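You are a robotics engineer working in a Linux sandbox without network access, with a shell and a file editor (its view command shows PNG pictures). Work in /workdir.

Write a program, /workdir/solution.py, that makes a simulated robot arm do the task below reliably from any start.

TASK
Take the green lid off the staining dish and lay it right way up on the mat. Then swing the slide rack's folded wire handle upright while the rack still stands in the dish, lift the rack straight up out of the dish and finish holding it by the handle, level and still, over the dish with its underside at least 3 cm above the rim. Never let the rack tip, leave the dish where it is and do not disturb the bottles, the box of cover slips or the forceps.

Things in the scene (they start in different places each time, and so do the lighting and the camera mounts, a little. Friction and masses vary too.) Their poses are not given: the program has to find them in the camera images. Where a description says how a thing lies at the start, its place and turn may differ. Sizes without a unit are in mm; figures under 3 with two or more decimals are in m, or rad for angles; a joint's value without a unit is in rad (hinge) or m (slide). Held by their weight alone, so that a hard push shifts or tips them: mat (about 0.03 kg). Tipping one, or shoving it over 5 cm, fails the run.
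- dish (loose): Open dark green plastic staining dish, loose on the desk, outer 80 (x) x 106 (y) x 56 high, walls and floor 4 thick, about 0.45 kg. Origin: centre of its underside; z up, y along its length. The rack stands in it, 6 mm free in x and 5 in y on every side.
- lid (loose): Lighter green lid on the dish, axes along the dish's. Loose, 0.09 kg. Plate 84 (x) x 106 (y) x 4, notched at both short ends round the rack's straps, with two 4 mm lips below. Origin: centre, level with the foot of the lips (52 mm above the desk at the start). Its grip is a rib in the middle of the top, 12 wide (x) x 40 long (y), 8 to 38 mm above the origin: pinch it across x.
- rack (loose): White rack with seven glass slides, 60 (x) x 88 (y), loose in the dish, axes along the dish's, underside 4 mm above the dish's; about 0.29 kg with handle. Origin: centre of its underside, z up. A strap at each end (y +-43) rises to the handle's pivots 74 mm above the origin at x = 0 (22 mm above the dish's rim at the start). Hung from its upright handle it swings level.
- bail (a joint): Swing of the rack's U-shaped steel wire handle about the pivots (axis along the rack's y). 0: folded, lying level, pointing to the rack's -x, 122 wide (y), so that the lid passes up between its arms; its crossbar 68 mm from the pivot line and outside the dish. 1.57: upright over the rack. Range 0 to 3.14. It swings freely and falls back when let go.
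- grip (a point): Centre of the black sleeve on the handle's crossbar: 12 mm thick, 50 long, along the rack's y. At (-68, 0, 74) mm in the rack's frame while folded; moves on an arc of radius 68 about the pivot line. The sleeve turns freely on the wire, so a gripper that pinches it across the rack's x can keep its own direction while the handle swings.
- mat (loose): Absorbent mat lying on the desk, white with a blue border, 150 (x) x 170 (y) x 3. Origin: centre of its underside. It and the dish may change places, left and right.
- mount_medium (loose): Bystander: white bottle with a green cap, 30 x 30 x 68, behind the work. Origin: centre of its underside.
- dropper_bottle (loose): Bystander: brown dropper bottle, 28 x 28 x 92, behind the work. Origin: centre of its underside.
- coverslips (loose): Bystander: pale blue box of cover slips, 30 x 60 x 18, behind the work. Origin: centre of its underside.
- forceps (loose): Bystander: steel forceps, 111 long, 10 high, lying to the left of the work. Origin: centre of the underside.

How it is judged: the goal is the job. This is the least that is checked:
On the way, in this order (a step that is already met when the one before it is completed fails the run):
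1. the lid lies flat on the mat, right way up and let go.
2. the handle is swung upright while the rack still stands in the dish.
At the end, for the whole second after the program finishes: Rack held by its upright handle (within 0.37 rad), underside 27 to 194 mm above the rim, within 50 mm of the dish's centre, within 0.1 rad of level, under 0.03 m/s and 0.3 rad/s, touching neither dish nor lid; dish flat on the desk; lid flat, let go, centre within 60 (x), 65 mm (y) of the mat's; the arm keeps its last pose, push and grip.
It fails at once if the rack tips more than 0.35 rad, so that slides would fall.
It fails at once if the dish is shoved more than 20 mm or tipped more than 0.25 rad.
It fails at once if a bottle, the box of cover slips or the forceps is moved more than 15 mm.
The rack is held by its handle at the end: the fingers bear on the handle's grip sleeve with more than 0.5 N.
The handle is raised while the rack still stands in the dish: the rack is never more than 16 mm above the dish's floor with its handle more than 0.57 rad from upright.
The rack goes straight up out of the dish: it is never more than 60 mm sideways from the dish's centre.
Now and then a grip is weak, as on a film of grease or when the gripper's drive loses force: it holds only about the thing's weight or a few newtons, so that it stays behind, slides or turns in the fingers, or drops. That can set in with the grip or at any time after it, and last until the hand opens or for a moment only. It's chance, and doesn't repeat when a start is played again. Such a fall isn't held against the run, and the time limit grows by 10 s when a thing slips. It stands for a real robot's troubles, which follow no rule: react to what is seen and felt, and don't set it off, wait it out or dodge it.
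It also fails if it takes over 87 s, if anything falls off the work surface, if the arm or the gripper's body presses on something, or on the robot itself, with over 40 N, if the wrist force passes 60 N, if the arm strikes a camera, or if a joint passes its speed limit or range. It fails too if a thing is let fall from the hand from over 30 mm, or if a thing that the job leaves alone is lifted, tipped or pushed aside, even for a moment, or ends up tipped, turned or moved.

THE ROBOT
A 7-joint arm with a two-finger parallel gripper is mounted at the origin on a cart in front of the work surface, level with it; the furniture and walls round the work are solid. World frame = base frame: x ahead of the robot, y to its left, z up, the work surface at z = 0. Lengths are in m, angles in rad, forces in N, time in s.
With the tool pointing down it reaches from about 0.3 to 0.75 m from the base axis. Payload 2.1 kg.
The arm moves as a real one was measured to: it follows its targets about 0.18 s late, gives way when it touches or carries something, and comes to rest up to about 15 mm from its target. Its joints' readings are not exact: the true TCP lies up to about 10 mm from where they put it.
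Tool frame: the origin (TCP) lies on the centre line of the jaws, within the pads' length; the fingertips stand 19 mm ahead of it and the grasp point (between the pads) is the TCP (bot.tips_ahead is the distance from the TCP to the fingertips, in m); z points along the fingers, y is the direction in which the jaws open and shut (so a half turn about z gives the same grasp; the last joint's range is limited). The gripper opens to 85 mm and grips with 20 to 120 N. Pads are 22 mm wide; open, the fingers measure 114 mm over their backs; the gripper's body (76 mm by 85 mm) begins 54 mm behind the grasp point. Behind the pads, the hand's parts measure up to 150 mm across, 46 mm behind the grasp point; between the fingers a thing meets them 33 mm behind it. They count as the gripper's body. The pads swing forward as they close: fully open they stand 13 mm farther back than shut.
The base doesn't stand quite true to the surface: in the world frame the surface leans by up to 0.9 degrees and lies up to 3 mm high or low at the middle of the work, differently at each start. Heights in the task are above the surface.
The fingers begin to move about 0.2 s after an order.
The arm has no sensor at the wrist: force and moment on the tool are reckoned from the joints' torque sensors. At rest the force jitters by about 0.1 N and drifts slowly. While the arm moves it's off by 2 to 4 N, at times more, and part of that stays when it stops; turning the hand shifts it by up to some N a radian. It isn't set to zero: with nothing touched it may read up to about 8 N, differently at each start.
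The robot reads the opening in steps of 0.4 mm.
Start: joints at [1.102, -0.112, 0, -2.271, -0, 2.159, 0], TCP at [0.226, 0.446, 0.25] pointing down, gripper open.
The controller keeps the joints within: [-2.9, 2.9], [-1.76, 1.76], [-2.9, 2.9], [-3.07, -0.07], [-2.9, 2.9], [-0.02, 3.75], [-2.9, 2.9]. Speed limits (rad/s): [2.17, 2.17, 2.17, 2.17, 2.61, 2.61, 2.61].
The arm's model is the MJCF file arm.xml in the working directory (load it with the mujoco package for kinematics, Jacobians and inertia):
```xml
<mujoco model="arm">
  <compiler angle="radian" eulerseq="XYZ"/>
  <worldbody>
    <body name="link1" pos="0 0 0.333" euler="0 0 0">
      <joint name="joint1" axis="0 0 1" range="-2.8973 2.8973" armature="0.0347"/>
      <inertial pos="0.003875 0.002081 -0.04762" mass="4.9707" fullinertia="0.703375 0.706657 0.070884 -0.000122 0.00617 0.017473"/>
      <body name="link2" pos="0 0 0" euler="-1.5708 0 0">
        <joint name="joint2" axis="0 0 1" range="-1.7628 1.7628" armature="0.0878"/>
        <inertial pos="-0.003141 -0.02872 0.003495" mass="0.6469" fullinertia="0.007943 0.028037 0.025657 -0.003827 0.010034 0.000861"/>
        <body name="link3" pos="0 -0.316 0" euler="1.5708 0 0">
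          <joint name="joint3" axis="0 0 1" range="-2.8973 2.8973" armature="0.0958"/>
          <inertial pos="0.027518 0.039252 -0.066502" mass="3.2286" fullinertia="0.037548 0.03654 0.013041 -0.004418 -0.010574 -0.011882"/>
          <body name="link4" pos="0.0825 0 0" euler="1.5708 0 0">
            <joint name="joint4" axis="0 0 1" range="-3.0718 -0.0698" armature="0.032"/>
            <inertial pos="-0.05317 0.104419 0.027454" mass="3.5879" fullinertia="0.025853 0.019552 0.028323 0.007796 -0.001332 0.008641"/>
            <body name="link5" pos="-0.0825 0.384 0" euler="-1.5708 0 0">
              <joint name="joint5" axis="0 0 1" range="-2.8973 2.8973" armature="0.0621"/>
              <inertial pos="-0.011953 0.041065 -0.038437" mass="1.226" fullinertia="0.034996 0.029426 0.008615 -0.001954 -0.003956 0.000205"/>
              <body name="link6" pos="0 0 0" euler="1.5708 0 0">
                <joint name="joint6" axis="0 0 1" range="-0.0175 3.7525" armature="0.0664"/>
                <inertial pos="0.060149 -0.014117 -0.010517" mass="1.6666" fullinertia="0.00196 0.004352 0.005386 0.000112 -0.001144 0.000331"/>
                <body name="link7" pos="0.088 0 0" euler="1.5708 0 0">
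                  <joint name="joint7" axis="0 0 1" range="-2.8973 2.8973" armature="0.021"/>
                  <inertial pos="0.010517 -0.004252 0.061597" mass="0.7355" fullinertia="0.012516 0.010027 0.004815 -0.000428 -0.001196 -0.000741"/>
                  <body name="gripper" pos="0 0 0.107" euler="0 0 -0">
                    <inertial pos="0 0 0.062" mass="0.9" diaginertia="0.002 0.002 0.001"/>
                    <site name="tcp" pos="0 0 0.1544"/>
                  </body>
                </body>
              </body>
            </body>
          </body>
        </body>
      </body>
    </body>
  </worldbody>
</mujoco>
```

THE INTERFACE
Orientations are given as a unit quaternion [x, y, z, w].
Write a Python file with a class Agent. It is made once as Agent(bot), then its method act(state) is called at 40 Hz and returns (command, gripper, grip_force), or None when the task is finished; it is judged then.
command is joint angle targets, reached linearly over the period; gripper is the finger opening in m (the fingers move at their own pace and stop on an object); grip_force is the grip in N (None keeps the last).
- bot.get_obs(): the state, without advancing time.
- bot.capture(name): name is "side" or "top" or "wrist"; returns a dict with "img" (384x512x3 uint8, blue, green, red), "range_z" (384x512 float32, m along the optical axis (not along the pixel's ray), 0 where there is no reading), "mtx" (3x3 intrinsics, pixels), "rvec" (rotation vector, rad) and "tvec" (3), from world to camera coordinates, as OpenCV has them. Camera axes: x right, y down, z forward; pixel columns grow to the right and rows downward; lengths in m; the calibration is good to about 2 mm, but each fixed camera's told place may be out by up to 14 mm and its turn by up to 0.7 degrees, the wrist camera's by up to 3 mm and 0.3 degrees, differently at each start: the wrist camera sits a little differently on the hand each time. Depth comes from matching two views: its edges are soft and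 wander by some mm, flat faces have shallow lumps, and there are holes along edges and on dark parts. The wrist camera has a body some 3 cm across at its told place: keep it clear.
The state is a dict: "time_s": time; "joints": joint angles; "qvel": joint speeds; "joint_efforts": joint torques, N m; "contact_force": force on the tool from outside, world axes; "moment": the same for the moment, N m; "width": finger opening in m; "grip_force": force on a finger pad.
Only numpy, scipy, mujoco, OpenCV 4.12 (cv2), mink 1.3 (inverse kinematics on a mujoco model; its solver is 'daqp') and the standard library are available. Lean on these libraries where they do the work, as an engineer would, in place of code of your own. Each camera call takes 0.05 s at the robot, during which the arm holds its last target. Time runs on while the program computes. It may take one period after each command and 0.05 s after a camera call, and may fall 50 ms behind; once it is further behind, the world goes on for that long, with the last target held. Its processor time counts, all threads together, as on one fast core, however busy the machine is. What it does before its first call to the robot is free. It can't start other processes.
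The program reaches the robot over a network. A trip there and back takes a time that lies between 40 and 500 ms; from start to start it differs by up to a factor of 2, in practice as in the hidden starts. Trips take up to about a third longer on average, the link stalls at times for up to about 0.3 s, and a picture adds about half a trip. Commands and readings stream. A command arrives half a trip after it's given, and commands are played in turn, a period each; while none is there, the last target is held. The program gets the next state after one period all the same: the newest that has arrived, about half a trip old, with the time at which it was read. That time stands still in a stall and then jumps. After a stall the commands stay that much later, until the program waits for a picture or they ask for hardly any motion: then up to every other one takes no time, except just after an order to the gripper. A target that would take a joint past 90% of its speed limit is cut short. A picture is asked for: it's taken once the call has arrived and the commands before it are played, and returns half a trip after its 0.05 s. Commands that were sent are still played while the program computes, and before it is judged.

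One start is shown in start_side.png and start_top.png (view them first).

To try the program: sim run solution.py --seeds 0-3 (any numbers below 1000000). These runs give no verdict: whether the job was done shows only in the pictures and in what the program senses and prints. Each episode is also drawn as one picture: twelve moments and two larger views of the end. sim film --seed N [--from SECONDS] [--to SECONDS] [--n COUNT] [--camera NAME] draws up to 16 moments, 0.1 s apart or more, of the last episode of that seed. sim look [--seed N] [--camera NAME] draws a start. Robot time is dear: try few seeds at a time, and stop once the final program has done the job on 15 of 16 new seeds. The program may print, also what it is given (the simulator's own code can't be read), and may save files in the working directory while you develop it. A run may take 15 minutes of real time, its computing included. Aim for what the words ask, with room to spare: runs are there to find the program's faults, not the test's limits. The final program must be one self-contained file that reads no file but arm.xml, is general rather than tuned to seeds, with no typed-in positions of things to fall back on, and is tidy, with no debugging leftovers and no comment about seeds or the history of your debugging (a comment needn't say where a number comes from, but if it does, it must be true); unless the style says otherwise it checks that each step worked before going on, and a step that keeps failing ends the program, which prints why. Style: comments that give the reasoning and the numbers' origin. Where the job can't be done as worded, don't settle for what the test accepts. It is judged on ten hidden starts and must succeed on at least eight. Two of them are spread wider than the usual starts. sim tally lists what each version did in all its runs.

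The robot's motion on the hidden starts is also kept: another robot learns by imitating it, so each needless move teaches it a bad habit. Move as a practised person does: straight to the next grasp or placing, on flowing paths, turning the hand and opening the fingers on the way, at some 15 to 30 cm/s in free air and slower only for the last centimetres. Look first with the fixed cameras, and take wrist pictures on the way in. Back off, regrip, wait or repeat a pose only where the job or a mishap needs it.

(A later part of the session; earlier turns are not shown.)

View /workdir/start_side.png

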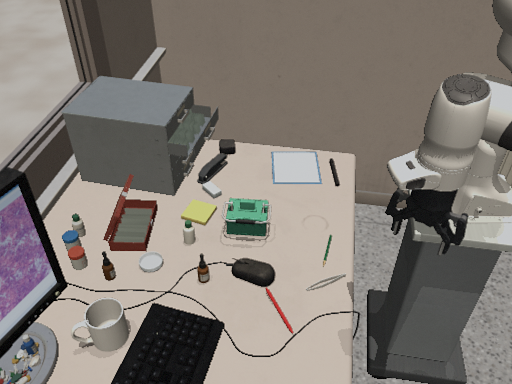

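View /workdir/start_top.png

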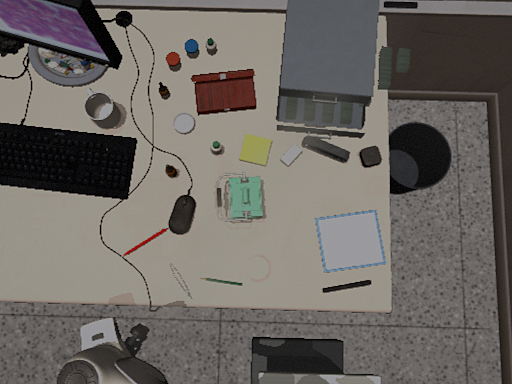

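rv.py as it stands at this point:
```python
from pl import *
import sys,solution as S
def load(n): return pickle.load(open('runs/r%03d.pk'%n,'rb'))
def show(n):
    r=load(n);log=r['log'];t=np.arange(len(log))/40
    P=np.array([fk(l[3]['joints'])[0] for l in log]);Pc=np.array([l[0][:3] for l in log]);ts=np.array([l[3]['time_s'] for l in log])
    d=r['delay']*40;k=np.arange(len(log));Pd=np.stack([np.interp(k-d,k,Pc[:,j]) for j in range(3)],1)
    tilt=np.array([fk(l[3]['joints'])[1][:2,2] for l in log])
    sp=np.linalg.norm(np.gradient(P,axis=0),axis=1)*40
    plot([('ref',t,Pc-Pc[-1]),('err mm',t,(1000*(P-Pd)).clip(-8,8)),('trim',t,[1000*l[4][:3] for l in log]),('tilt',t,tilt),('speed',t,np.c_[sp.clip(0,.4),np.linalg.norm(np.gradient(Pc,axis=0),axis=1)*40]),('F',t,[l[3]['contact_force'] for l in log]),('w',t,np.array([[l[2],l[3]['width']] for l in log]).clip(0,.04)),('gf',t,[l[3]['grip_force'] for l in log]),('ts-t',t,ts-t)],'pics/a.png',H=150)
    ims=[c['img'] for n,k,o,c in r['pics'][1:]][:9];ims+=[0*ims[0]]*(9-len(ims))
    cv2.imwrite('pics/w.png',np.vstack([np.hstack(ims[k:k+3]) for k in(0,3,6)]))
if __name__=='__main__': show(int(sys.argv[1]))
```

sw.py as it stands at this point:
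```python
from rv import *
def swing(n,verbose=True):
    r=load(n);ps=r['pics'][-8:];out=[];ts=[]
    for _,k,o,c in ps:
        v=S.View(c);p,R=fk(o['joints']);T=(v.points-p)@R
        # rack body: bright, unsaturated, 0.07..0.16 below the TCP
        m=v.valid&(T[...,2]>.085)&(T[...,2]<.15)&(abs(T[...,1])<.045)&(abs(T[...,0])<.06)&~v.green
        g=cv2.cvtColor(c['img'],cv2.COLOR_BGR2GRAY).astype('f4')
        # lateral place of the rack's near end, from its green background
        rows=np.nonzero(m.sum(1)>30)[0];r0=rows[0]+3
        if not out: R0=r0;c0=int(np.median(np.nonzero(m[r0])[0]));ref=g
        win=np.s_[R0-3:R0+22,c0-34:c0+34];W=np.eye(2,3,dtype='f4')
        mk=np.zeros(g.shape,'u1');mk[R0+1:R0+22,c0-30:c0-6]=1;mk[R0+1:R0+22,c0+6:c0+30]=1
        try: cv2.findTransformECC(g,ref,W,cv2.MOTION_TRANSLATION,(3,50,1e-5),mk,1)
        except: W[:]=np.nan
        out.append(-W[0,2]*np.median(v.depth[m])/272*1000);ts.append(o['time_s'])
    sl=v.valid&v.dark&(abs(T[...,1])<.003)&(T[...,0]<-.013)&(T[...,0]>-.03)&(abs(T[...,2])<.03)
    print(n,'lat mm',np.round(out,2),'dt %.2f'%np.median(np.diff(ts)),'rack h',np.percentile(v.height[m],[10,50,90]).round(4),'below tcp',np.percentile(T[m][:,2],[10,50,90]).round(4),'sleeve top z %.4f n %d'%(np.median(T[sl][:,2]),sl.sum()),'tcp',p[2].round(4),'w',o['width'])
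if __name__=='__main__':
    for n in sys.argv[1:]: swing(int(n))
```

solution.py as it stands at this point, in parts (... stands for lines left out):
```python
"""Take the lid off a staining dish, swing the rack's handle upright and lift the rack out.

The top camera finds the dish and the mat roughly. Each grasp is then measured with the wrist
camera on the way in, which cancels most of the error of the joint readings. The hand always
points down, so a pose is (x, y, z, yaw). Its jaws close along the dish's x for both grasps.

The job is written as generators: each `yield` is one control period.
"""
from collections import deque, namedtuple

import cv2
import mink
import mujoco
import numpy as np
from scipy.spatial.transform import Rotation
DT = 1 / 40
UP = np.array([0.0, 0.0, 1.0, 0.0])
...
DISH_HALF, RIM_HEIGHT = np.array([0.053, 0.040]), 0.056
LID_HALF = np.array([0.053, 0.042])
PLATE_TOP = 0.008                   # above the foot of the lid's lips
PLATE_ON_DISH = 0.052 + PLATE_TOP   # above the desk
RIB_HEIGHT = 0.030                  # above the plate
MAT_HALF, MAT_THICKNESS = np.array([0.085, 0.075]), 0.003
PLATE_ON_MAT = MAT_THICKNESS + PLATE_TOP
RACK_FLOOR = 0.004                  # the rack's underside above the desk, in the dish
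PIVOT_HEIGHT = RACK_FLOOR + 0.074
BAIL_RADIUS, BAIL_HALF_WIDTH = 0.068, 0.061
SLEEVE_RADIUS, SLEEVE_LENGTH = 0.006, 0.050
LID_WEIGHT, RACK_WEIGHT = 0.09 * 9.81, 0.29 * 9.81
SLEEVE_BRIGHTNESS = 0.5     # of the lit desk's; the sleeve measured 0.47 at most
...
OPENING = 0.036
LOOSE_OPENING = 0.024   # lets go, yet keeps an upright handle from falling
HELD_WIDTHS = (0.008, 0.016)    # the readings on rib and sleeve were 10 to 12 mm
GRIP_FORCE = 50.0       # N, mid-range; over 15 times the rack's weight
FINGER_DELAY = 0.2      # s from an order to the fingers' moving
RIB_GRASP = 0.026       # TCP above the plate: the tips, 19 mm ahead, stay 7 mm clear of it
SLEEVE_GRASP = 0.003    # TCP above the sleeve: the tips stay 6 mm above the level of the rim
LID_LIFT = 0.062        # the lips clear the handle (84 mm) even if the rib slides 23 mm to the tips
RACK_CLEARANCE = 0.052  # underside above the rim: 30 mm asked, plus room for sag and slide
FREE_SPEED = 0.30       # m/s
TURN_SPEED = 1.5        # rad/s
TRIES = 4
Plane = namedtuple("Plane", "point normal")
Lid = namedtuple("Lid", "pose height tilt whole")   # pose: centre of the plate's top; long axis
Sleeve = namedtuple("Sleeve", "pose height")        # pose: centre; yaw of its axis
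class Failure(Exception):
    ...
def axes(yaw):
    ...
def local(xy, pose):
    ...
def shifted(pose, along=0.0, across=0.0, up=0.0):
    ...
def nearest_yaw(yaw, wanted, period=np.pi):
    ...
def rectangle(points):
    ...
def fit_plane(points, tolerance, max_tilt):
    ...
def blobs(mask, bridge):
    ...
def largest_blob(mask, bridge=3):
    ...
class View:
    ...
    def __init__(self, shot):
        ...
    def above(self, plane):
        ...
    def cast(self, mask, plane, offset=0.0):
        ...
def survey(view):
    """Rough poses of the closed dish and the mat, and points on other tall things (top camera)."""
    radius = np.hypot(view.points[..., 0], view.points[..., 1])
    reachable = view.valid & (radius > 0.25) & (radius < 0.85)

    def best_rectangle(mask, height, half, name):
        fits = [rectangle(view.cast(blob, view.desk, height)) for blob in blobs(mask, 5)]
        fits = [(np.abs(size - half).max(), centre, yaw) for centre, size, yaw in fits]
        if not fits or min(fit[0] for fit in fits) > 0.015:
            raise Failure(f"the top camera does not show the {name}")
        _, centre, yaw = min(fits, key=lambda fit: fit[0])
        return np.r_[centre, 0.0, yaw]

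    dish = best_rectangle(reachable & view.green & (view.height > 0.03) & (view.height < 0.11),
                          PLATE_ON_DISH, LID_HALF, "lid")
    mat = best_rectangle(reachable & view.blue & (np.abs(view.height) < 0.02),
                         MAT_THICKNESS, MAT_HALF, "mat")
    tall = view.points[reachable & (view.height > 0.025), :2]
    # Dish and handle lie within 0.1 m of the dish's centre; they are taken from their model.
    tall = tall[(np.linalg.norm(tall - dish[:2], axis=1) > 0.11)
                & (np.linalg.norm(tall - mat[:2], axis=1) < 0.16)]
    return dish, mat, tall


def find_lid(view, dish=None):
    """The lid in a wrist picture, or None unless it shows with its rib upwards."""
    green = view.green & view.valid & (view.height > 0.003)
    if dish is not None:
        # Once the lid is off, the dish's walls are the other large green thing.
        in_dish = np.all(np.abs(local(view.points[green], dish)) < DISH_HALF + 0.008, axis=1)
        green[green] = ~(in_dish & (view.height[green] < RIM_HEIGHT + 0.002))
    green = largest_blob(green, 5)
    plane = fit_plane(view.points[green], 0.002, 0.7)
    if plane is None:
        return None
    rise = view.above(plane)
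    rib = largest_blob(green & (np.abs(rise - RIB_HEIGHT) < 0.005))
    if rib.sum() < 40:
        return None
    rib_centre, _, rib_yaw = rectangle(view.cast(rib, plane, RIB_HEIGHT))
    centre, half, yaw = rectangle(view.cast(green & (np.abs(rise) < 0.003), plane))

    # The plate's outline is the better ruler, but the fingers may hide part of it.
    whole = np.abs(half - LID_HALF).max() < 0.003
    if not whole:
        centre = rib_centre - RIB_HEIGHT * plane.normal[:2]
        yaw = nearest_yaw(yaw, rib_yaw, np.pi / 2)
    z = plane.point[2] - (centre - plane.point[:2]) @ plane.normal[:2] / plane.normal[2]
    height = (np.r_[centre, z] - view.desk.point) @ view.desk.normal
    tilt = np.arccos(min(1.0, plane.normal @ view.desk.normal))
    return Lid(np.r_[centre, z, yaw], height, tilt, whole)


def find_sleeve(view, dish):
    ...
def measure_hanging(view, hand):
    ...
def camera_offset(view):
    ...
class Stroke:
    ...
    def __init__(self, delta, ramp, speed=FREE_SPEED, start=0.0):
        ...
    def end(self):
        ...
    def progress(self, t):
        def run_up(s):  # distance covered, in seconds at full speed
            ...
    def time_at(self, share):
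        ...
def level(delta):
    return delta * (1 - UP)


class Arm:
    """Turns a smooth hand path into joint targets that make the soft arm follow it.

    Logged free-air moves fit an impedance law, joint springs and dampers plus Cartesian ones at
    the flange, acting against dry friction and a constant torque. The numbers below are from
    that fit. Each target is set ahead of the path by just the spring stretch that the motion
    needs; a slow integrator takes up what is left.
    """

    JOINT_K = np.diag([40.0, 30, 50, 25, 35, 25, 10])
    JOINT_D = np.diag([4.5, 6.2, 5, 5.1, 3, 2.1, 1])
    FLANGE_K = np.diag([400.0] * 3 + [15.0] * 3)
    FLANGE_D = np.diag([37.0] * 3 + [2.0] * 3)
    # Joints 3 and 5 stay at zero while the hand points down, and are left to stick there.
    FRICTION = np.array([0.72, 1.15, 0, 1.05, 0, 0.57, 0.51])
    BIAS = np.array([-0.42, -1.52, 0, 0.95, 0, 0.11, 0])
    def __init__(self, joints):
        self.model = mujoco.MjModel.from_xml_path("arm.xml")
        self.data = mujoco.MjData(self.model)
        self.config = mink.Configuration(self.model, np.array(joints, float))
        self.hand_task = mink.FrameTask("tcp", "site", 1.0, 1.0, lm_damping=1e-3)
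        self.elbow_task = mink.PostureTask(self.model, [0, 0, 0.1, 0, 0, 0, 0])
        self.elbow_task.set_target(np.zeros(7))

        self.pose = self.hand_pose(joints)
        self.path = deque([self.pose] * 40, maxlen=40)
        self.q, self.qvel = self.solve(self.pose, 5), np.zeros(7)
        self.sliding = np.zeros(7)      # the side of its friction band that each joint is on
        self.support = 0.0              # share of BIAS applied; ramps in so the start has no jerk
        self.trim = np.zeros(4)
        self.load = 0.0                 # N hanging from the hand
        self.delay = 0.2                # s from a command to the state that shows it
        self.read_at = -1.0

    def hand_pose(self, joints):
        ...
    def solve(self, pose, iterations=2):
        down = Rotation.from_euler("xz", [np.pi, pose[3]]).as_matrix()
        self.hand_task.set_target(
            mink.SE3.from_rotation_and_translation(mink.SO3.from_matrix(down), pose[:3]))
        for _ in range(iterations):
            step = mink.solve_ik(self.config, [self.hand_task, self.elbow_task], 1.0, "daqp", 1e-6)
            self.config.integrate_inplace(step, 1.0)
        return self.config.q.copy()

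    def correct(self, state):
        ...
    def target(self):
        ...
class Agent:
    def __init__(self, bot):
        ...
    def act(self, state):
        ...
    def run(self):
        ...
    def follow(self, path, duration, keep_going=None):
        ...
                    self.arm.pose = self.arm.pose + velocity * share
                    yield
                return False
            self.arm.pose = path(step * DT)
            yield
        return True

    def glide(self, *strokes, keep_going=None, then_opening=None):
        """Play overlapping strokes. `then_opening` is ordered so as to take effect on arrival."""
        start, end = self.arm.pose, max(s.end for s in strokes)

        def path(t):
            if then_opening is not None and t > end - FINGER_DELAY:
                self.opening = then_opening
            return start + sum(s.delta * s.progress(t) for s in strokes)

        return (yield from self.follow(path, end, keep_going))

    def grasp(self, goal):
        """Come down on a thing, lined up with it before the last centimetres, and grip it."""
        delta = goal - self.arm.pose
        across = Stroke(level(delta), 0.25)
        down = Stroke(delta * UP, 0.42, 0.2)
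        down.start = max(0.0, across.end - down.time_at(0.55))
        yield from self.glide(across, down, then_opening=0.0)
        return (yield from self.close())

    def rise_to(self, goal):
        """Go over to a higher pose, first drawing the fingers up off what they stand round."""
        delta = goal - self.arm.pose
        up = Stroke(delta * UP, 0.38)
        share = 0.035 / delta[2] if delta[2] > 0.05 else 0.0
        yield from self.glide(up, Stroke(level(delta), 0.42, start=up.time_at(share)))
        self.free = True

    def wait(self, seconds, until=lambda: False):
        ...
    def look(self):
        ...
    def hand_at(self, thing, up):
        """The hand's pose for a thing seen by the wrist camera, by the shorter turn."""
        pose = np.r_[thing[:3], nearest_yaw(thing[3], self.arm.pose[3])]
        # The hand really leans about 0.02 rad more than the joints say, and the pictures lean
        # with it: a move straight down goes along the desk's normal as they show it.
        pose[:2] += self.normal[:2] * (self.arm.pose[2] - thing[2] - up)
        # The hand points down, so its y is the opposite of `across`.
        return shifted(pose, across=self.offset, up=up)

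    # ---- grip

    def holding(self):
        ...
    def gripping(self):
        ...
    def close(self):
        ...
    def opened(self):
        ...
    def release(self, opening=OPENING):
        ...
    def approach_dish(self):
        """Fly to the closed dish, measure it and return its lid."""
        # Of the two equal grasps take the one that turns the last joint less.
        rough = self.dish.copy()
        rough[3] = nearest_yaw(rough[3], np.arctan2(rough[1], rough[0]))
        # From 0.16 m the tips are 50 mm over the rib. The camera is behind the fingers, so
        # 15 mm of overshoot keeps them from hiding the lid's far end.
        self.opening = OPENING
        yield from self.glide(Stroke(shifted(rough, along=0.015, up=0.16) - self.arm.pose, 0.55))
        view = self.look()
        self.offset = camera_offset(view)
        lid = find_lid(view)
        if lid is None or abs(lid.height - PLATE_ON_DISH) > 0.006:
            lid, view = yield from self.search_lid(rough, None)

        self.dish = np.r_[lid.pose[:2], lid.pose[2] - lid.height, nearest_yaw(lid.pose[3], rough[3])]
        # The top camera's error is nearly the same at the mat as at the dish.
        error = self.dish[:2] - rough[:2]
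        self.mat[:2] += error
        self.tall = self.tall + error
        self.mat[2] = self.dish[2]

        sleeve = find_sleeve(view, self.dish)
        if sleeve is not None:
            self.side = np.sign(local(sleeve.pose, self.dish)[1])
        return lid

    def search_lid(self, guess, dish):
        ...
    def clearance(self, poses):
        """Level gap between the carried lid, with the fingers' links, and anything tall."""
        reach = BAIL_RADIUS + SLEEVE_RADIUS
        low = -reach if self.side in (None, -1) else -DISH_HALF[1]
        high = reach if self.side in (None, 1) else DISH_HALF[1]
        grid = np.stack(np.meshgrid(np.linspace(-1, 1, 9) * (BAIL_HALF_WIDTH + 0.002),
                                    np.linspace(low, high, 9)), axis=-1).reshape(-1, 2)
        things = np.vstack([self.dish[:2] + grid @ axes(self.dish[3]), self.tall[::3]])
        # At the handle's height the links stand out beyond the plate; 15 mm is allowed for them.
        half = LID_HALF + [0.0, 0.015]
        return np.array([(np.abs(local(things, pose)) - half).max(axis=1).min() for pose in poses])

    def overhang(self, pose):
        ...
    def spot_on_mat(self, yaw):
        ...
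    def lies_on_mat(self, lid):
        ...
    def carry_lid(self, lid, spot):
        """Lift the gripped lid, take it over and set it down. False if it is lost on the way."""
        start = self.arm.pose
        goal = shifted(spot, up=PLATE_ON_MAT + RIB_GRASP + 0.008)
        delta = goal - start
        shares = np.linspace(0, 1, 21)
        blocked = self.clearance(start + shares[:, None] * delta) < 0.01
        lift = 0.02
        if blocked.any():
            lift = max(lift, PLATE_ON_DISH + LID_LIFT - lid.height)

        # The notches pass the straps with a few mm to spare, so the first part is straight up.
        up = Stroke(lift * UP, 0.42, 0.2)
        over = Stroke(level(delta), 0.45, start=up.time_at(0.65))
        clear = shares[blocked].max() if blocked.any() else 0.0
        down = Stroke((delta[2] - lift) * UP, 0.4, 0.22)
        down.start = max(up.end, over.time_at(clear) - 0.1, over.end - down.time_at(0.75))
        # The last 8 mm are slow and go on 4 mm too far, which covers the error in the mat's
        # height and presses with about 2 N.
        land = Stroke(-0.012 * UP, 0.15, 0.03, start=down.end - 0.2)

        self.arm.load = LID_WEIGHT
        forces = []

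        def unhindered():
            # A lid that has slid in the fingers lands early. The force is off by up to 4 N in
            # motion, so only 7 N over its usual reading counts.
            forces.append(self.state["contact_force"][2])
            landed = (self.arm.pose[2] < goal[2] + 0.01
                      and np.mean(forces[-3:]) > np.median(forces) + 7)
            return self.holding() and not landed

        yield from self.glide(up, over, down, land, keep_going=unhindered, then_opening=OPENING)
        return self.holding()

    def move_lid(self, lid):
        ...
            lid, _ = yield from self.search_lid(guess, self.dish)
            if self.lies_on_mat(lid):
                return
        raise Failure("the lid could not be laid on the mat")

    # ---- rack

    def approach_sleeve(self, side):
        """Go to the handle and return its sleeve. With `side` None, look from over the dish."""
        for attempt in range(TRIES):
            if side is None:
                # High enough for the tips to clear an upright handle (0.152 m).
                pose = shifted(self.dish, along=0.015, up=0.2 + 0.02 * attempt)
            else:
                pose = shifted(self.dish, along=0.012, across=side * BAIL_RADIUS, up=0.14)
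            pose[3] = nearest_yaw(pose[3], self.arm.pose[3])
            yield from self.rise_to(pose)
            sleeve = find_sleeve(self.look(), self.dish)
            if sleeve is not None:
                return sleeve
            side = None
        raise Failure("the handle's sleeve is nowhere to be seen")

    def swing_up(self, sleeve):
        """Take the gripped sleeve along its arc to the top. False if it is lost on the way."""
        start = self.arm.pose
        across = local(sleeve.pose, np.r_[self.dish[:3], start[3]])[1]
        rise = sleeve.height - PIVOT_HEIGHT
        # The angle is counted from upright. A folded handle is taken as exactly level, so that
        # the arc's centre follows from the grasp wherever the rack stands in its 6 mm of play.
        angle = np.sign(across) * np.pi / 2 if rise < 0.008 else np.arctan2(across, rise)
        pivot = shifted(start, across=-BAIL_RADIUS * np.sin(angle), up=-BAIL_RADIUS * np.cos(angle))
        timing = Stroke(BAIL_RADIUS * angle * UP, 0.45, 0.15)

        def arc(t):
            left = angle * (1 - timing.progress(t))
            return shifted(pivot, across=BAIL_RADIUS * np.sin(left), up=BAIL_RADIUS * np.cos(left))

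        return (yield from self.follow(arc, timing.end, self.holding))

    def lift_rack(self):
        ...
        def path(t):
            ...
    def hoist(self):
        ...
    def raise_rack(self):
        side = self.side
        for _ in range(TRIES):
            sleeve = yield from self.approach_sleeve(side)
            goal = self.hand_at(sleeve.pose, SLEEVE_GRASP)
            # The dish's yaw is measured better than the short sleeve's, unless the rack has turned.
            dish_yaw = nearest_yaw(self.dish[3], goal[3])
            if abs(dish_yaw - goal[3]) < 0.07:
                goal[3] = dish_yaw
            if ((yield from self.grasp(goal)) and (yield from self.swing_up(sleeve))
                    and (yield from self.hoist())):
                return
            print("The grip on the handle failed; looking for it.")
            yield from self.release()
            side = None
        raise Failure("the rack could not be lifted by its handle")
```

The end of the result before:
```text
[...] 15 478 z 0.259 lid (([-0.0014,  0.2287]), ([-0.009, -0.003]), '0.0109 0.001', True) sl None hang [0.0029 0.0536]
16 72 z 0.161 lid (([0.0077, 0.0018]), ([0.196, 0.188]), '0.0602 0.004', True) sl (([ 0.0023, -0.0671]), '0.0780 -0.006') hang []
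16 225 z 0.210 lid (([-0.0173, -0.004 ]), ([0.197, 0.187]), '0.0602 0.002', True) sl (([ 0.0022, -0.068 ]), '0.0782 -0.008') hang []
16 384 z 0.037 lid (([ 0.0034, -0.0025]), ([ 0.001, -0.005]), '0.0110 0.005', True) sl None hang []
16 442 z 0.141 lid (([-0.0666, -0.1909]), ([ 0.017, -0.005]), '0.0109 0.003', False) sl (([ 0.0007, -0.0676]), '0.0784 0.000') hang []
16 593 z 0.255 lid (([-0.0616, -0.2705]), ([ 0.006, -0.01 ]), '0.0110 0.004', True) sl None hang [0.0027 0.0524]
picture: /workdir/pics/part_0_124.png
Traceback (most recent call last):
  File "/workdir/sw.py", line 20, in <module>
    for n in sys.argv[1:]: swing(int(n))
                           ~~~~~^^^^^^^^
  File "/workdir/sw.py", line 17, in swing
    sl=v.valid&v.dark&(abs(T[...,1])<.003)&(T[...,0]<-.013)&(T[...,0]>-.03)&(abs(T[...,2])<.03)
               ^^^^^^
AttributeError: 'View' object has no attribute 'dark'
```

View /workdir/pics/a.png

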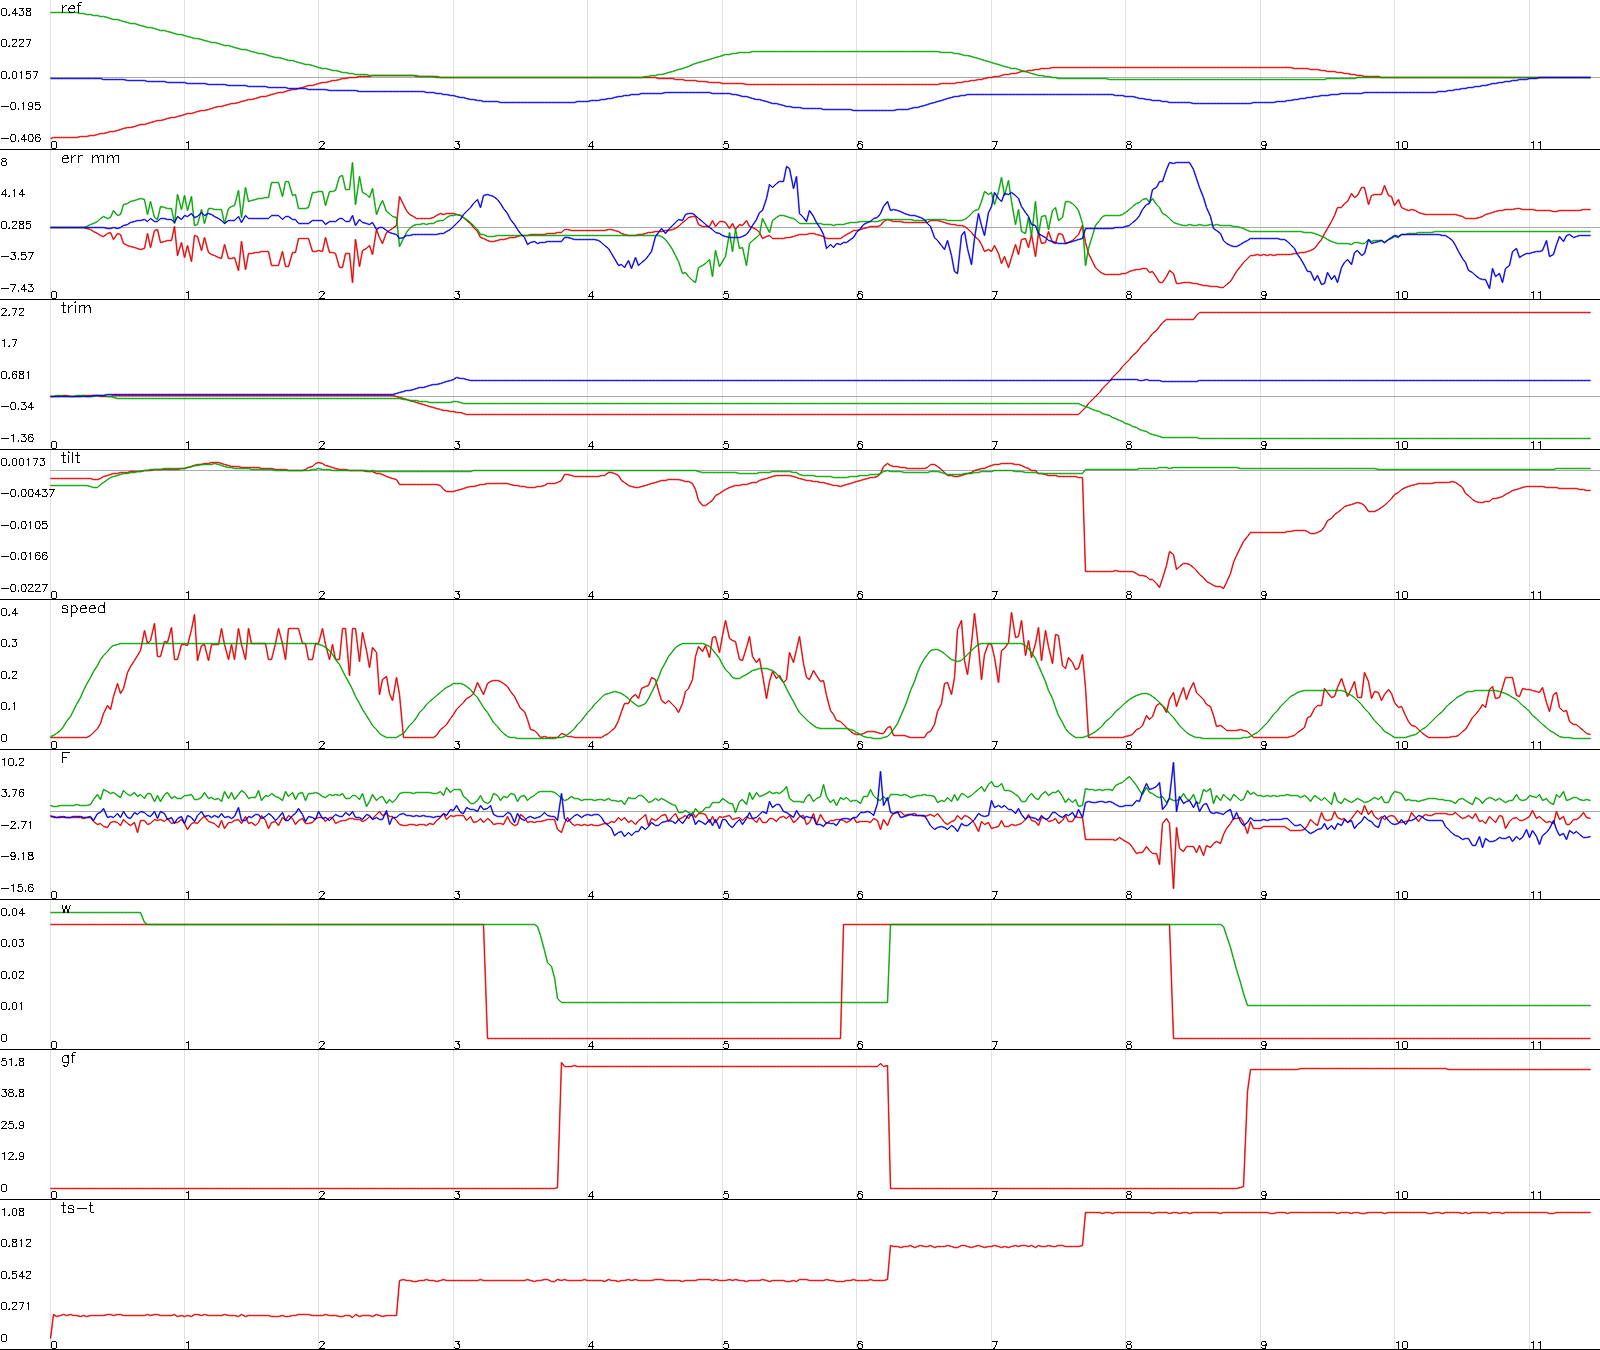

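```bash
cd /workdir; python - <<'E'
s=open('solution.py').read()
def rep(a,b):
    global s
    assert s.count(a)==1,a
    s=s.replace(a,b)
rep('''The hand always
points down, so a pose is (x, y, z, yaw). Its jaws close along the dish's x for both grasps.
''','''The hand points
down, so a pose is (x, y, z, yaw), with "along" its heading and "across" to the left of that. The
heading is the dish's long axis and the jaws close across it, for both grasps. Only where
something tall stands beside the handle does the hand lean away, about the sleeve's axis.
''')
a=s.index("    tall = view.points[reachable");b=s.index("def find_lid")
s=s[:a]+'''    tall = np.dstack([view.points[..., :2], view.height])[reachable & (view.height > 0.025)]
    # Dish and handle lie within 0.1 m of the dish's centre; they are taken from their model.
    return dish, mat, tall[np.linalg.norm(tall[:, :2] - dish[:2], axis=1) > 0.1]


'''+s[b:]
rep('"""Rough poses of the closed dish and the mat, and points on other tall things (top camera)."""','"""From the top camera: rough poses of dish and mat, and (x, y, height) of other things."""')
rep("        self.tall = self.tall + error\n","        self.tall[:, :2] += error\n")
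rep('''        things = np.vstack([self.dish[:2] + grid @ axes(self.dish[3]), self.tall[::3]])
''','''        near = np.linalg.norm(self.tall[:, :2] - self.mat[:2], axis=1) < 0.16
        things = np.vstack([self.dish[:2] + grid @ axes(self.dish[3]), self.tall[near][::3, :2]])
''')
rep('''    # Joints 3 and 5 stay at zero while the hand points down, and are left to stick there.
    FRICTION = np.array([0.72, 1.15, 0, 1.05, 0, 0.57, 0.51])''','''    # Joint 3 is left to stick at zero. Joint 5 moves only when the hand leans; it was not
    # measured, and is given the friction of joint 6.
    FRICTION = np.array([0.72, 1.15, 0, 1.05, 0.57, 0.57, 0.51])''')
rep('''        self.path = deque(''','''        self.lean = 0.0                 # rad about the heading; positive takes the wrist to the right
        self.path = deque(''')
rep("[np.pi, pose[3]]","[np.pi + self.lean, pose[3]]")
rep('''then_opening=None):
        """Play overlapping strokes. `then_opening` is ordered so as to take effect on arrival."""
        start, end = self.arm.pose, max(s.end for s in strokes)

        def path(t):
''','''then_opening=None, lean=0.0):
        """Play overlapping strokes, changing the lean in step with the first.

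        `then_opening` is ordered early, so that the fingers start to move on arrival.
        """
        start, start_lean, end = self.arm.pose, self.arm.lean, max(s.end for s in strokes)

        def path(t):
            self.arm.lean = start_lean + (lean - start_lean) * strokes[0].progress(t)
''')
rep("def grasp(self, goal):","def grasp(self, goal, lean=0.0):")
rep('''        across = Stroke(level(delta), 0.25)
''','''        across = Stroke(level(delta), max(0.25, abs(lean - self.arm.lean)))
''')
rep("then_opening=0.0)","then_opening=0.0, lean=lean)")
rep("def rise_to(self, goal):","def rise_to(self, goal, lean=0.0):")
rep("        yield from self.glide(up, Stroke(level(delta), 0.42, start=up.time_at(share)))","        over = Stroke(level(delta), 0.42, start=up.time_at(share))\n        yield from self.glide(over, up, lean=lean)")
rep('''    def approach_sleeve(self, side):''','''    def lean_at(self, pose):
        """The least lean that keeps the fingers' links off anything tall beside a pose."""
        # The links stand 75 mm to each side, 46 mm behind the TCP, so only things over 0.1 m
        # high can meet them at the handle. The top camera's soft edges call for 10 mm more.
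        along, across = local(self.tall[self.tall[:, 2] > 0.1], pose).T
        across = across[np.abs(along) < 0.035]
        if across.size == 0:
            return 0.0
        nearest = across[np.abs(across).argmin()]
        # Up to 0.5 rad the inner finger stays clear of the dish's wall.
        leans = np.linspace(0.0, 0.5, 11)
        too_wide = 0.075 * np.cos(leans) - 0.046 * np.sin(leans) + 0.010 > abs(nearest)
        return np.sign(nearest) * leans[min(too_wide.sum(), len(leans) - 1)]

    def approach_sleeve(self, side):''')
rep('''            yield from self.rise_to(pose)
''','''            yield from self.rise_to(pose, self.lean_at(pose))
''')
rep('''            left = angle * (1 - timing.progress(t))
''','''            share_left = 1 - timing.progress(t)
            # The hand straightens as the arc takes it away from what it leaned to avoid.
            self.arm.lean = lean * np.sin(np.pi / 2 * share_left)
            left = angle * share_left
''')
rep('''        start = self.arm.pose
        across = local(''','''        start, lean = self.arm.pose, self.arm.lean
        across = local(''')
rep('''            if ((yield from self.grasp(goal)) and (yield from self.swing_up(sleeve))
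                    and (yield from self.hoist())):''','''            if ((yield from self.grasp(goal, self.lean_at(goal)))
                    and (yield from self.swing_up(sleeve)) and (yield from self.hoist())):''')
open('solution.py','w').write(s)
E
sed -i 's/v.valid&v.dark/v.valid\&(v.brightness<.5)/' sw.py; python sw.py 9 10 11 12 13 14 15 16 | cut -c1-80
cat > t6.py <<'E'
from rv import *
for n in range(17):
    r=load(n);a=S.Agent.__new__(S.Agent);d,m_,a.tall=S.survey(S.View(r['pics'][0][3]));a.tall[:,:2]+=r['dish'][:2]-d[:2]
    s=S.find_sleeve(S.View(r['pics'][1][3]),r['dish']);p=np.r_[s.pose[:3],r['dish'][3]];print(n,p[:2],a.lean_at(p),end=' | ')
E
python t6.py;(cat solution.py wrap.txt; echo BURST=7) > dev.py; sim run dev.py --seeds 124,129 ; python rv.py 17
```

```text
9 lat mm [-0.    0.01  0.    0.01  0.02  0.02  0.02  0.  ] dt 0.22 rack h [0.112
10 lat mm [-0.    0.    0.01 -0.    0.01  0.    0.    0.01] dt 0.18 rack h [0.11
11 lat mm [-0.   -0.02 -0.02 -0.01 -0.02 -0.   -0.01   nan] dt 0.27 rack h [0.11
12 lat mm [-0.    0.02 -0.    0.01  0.    0.02  0.02  0.01] dt 0.18 rack h [0.11
13 lat mm [-0.   -0.05 -0.05 -0.04 -0.03 -0.04 -0.05 -0.05] dt 0.17 rack h [0.11
14 lat mm [ 0.   -0.03 -0.04 -0.03 -0.01 -0.03 -0.03 -0.05] dt 0.20 rack h [0.11
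15 lat mm [-0.   -0.02 -0.01  0.   -0.03 -0.01 -0.01 -0.01] dt 0.23 rack h [0.11
16 lat mm [-0.    0.01  0.    0.    0.01  0.01  0.01  0.01] dt 0.26 rack h [0.11
0 [0.6051 0.0035] 0.0 | 1 [0.5352 0.1734] -0.0 | 2 [ 0.563 -0.019] 0.0 | 3 [0.5659 0.0548] 0.0 | 4 [0.64   0.1904] 0.0 | 5 [0.6657 0.0362] 0.0 | 6 [ 0.6297 -0.0633] 0.0 | 7 [0.4957 0.1857] 0.0 | 8 [ 0.4886 -0.1946] 0.0 | 9 [0.5163 0.1195] 0.0 | 10 [0.6955 0.1116] 0.0 | 11 [ 0.6987 -0.0089] -0.30000000000000004 | 12 [ 0.6613 -0.134 ] 0.0 | 13 [0.6338 0.2577] 0.0 | 14 [0.4859 0.0429] 0.0 | 15 [ 0.5531 -0.184 ] 0.0 | 16 [0.4917 0.1171] -0.0 | seed 124: ran (16.13 s)
  peaks (forces smoothed over 0.04 s; joint_speed as a share of its limit): {'wrist_N': 4.93, 'joint_speed': 0.32}
  printed:
    Done: the rack hangs 51 mm above the rim.
    runs/r018.pk done at 12.8417 dish [6.31994903e-01 6.29972667e-03 4.46092009e-04 1.31670945e+00] mat [5.86812258e-01 1.78803101e-01 4.46092009e-04 1.62026838e+00] delay 0.24170000000000003
seed 129: ran (14.76 s)
  peaks (forces smoothed over 0.04 s; joint_speed as a share of its limit): {'wrist_N': 4.81, 'joint_speed': 0.54}
  printed:
    Done: the rack hangs 53 mm above the rim.
    runs/r017.pk done at 12.15 dish [ 0.64562505  0.06538985  0.00660301 -0.80458537] mat [0.50237608 0.1914551  0.00660301 1.49479224] delay 0.19169999999999998
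seed 124 drawn, picture: /workdir/pics/film_28_124.png
seed 129 drawn, picture: /workdir/pics/film_28_129.png
2 run
```

```bash
cd /workdir; python rv.py 18; python sw.py 18 | cut -c1-80; sim film --seed 124 --from 7 --to 12.8 --n 12
```

View /workdir/pics/a.png

View /workdir/pics/film_28_124.png

```text
18 lat mm [ 0.    0.01 -0.01  0.03  0.01  0.01  0.02  0.01] dt 0.27 rack h [0.11
picture: /workdir/pics/part_1_124.png
```

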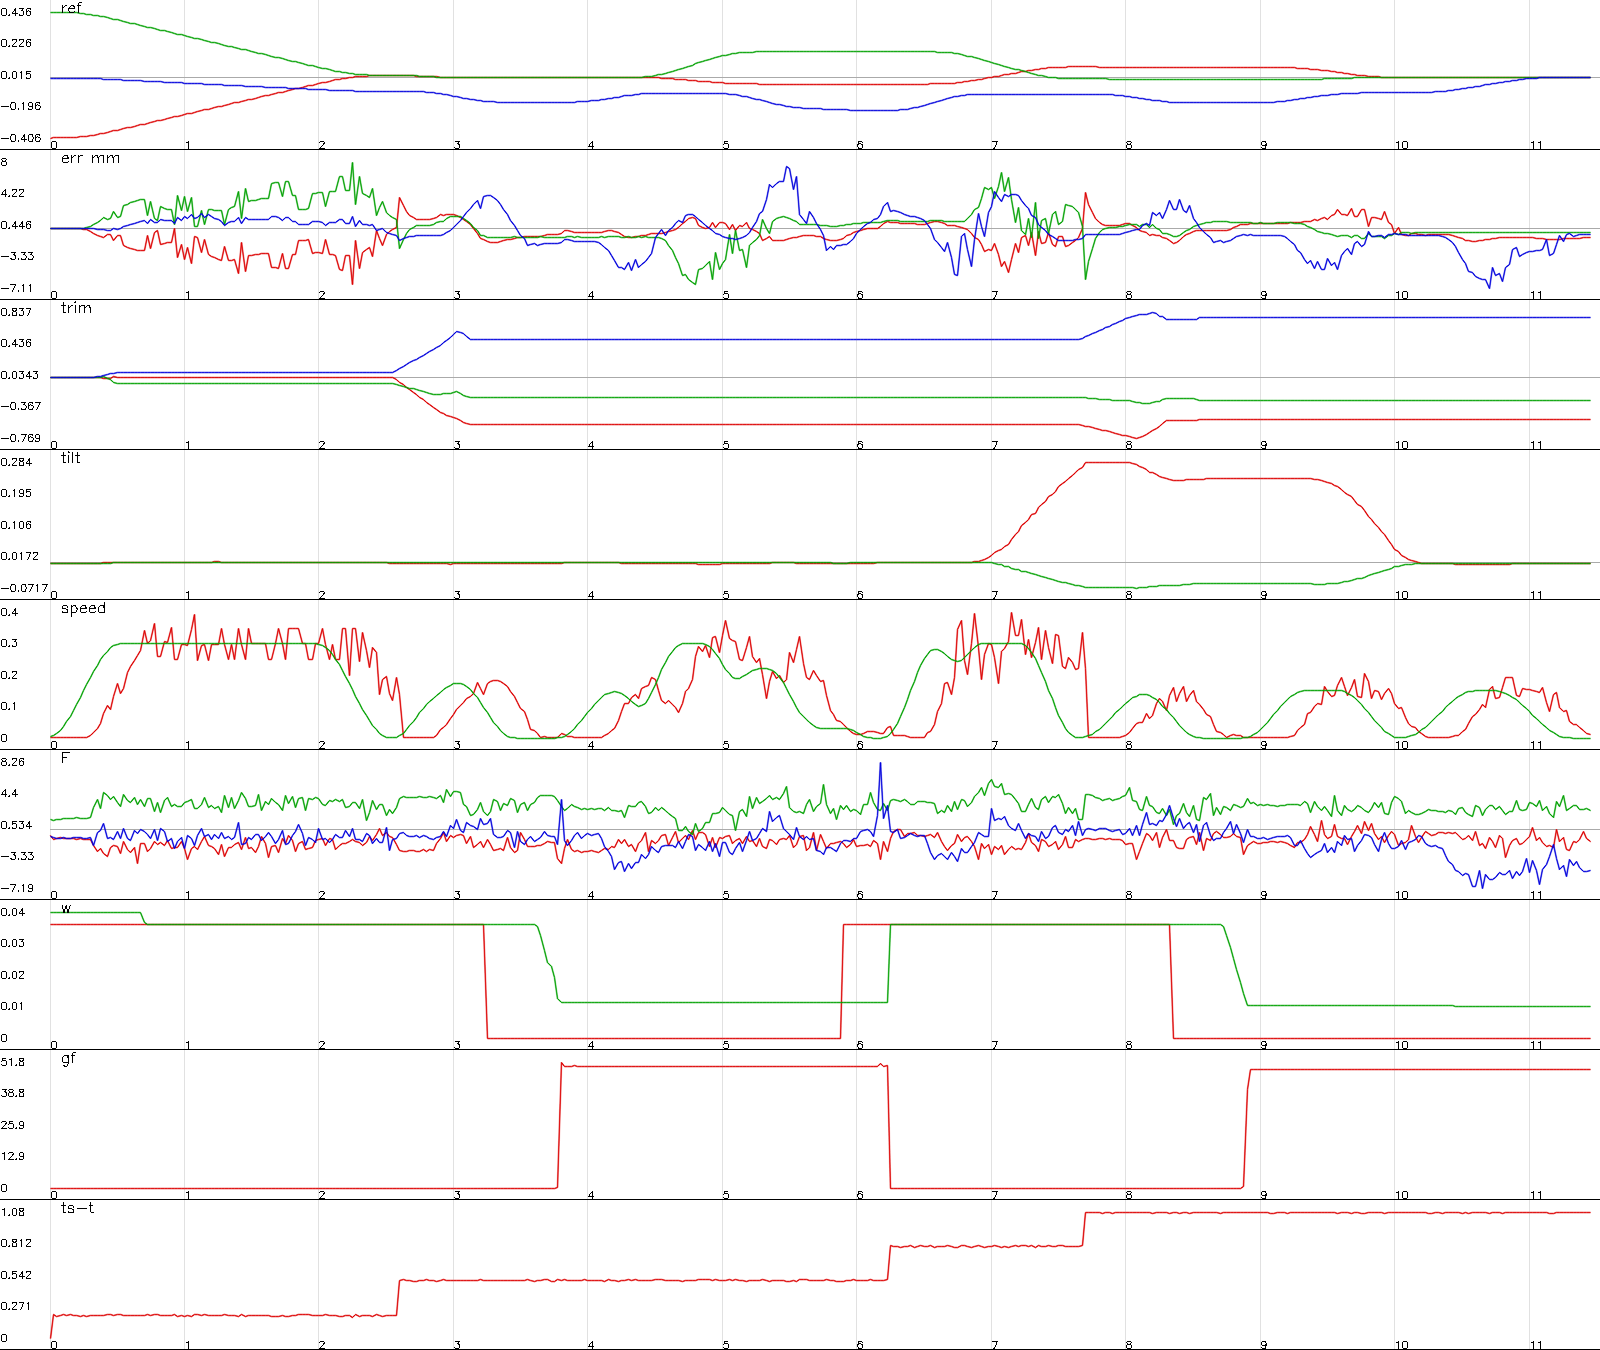

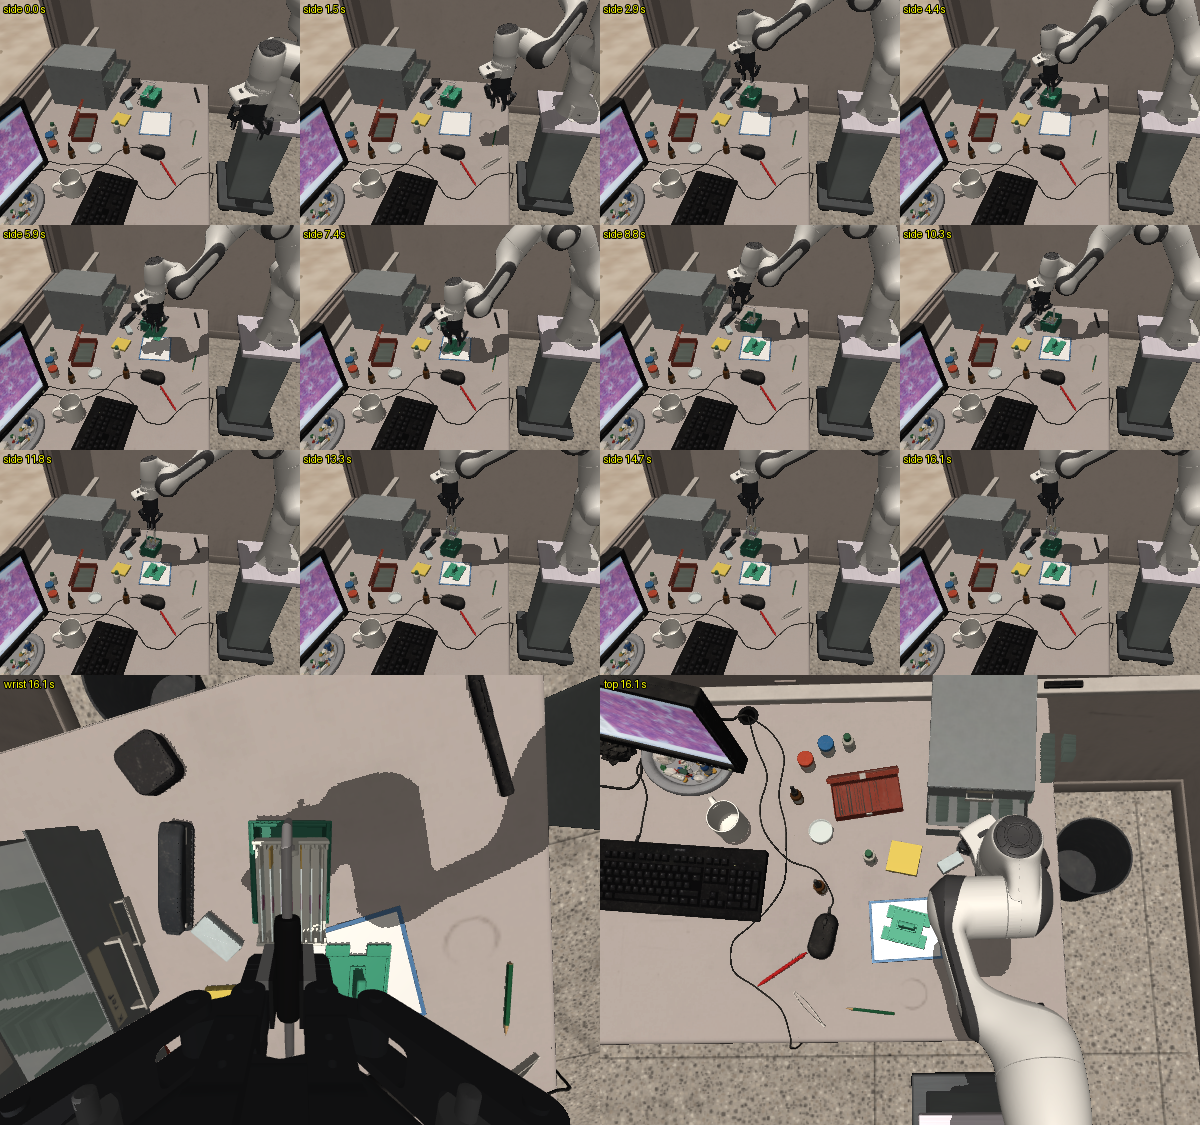

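```bash
cd /workdir; cat > inj.txt <<'E'
_B=Agent
class Agent(_B):
    t0=None;phase=None;n=0
    def carry_lid(s,*a):
        s.phase='lid';s.p0=s.arm.pose.copy();return (yield from super().carry_lid(*a))
    def swing_up(s,*a):
        s.phase='swing';s.p0=s.arm.pose.copy();return (yield from super().swing_up(*a))
    def lift_rack(s,*a):
        s.phase='lift';s.p0=s.arm.pose.copy();return (yield from super().lift_rack(*a))
    def act(s,st):
        s.n+=1
        if s.t0 is None and s.phase==PH:
            d=s.arm.pose-s.p0
            if (np.hypot(*d[:2]) if PH=='lid' else d[2])>AT: s.t0=s.n;print('INJECT',PH,AT,FAKE,st['time_s'])
        if FAKE and s.t0 is not None and s.t0>0:
            st=dict(st,grip_force=min(st['grip_force'],4.0))
            if st['width']>.018: s.t0=-100
        r=super().act(st)
        if r and not FAKE and s.t0 is not None and s.n-s.t0<5: r=(r[0],.02,r[2])
        return r
E
mk(){ (cat solution.py wrap.txt inj.txt; echo "BURST=7;PH='$1';AT=$2;FAKE=$3") > inj.py; sim run inj.py --seeds $4 | grep -v '^  printed'; }
mk lid 0.002 0 10; mk lid 0.02 0 11;  mk lid 0.06 0 12; mk swing 0.04 0 13; mk lift 0.07 0 14,15; mk lift 0.06 1 16; sim tally | tail -8
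```

```text
seed 10: ran (12.6 s)
  peaks (forces smoothed over 0.04 s; joint_speed as a share of its limit): {'wrist_N': 3.97, 'joint_speed': 0.31}
    INJECT lid 0.002 0 4.2417
    The grip on the lid failed; looking for it.
    Stopped at 10.0 s: the lid is nowhere to be seen with its rib upwards.
    runs/r019.pk done at 9.975 dish [0.51209778 0.11135629 0.00618231 0.11565672] mat [ 0.54963076 -0.04314978  0.00618231  1.77100094] delay 0.18330000000000002
seed 10 drawn, picture: /workdir/pics/film_29_10.png
1 run
seed 11: ran (13.77 s)
  peaks (forces smoothed over 0.04 s; joint_speed as a share of its limit): {'wrist_N': 3.71, 'joint_speed': 0.43}
    INJECT lid 0.02 0 4.6583
    The grip on the lid failed; looking for it.
    Stopped at 10.7 s: the lid is nowhere to be seen with its rib upwards.
    runs/r020.pk done at 10.675 dish [ 4.67058539e-01  1.48947313e-02  3.30616165e-04 -7.97998444e-01] mat [6.11996919e-01 1.69443294e-01 3.30616165e-04 1.39270209e+00] delay 0.2333
seed 11 drawn, picture: /workdir/pics/film_30_11.png
1 run
seed 12: ran (20.66 s)
  peaks (forces smoothed over 0.04 s; joint_speed as a share of its limit): {'wrist_N': 5.74, 'joint_speed': 0.49}
    INJECT lid 0.06 0 4.2417
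    The grip on the lid failed; looking for it.
    Done: the rack hangs 54 mm above the rim.
    runs/r021.pk done at 17.325 dish [0.48284048 0.27072242 0.00400793 1.77545233] mat [0.61656684 0.01234315 0.00400793 1.4565069 ] delay 0.25
seed 12 drawn, picture: /workdir/pics/film_31_12.png
1 run
seed 13: ran (19.07 s)
  peaks (forces smoothed over 0.04 s; joint_speed as a share of its limit): {'wrist_N': 5.36, 'joint_speed': 0.3}
    INJECT swing 0.04 0 10.0917
    The grip on the handle failed; looking for it.
    Done: the rack hangs 52 mm above the rim.
    runs/r022.pk done at 16.275 dish [ 0.55851501 -0.01447856  0.00554907 -0.5724006 ] mat [0.59350097 0.13224332 0.00554907 1.26933635] delay 0.2
seed 13 drawn, picture: /workdir/pics/film_32_13.png
1 run
seed 14: ran (20.71 s)
  peaks (forces smoothed over 0.04 s; joint_speed as a share of its limit): {'wrist_N': 6.16, 'joint_speed': 0.44}
    INJECT lift 0.07 0 11.2917
    The grip on the handle failed; looking for it.
    Done: the rack hangs 52 mm above the rim.
    runs/r023.pk done at 17.3833 dish [0.47733575 0.040843   0.00359716 0.72790897] mat [0.60918647 0.17777453 0.00359716 1.70768142] delay 0.25830000000000003
seed 15: ran (19.2 s)
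  peaks (forces smoothed over 0.04 s; joint_speed as a share of its limit): {'wrist_N': 4.3, 'joint_speed': 0.32}
    INJECT lift 0.07 0 10.9917
    The grip on the handle failed; looking for it.
    Done: the rack hangs 52 mm above the rim.
    runs/r024.pk done at 16.6333 dish [0.5079897  0.16504321 0.00219566 0.88163875] mat [ 0.53550616 -0.06763075  0.00219566  1.47858677] delay 0.19169999999999998
seed 14 drawn, picture: /workdir/pics/film_34_14.png
seed 15 drawn, picture: /workdir/pics/film_34_15.png
2 run
seed 16: ran (17.37 s)
  peaks (forces smoothed over 0.04 s; joint_speed as a share of its limit): {'wrist_N': 6.08, 'joint_speed': 0.29}
    INJECT lift 0.06 1 11.0417
    The grip on the handle is weak; gripping again with the rack in the dish.
    Done: the rack hangs 51 mm above the rim.
    runs/r025.pk done at 14.6417 dish [ 0.55450213  0.1069341   0.01032782 -0.09411025] mat [ 0.56002188 -0.0743924   0.01032782  1.30385477] delay 0.2
seed 16 drawn, picture: /workdir/pics/film_35_16.png
1 run
version 6, dev.py: 2 runs, on seeds 124,129; peak wrist force 5 N, highest fall 0 mm, largest shift of a thing to be left alone 0 mm
version 7, inj.py: 1 runs, on seeds 10; peak wrist force 4 N, highest fall 25 mm, largest shift of a thing to be left alone 0 mm
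version 8, inj.py: 1 runs, on seeds 11; peak wrist force 4 N, highest fall 28 mm, largest shift of a thing to be left alone 0 mm
version 9, inj.py: 1 runs, on seeds 12; peak wrist force 6 N, highest fall 71 mm, largest shift of a thing to be left alone 0 mm
version 10, inj.py: 1 runs, on seeds 13; peak wrist force 5 N, highest fall 0 mm, largest shift of a thing to be left alone 0 mm
version 11, inj.py: 2 runs, on seeds 14-15; peak wrist force 6 N, highest fall 68 mm, largest shift of a thing to be left alone 3 mm
version 12, inj.py: 1 runs, on seeds 16; peak wrist force 6 N, highest fall 0 mm, largest shift of a thing to be left alone 0 mm
The program as it stands hasn't run.
```

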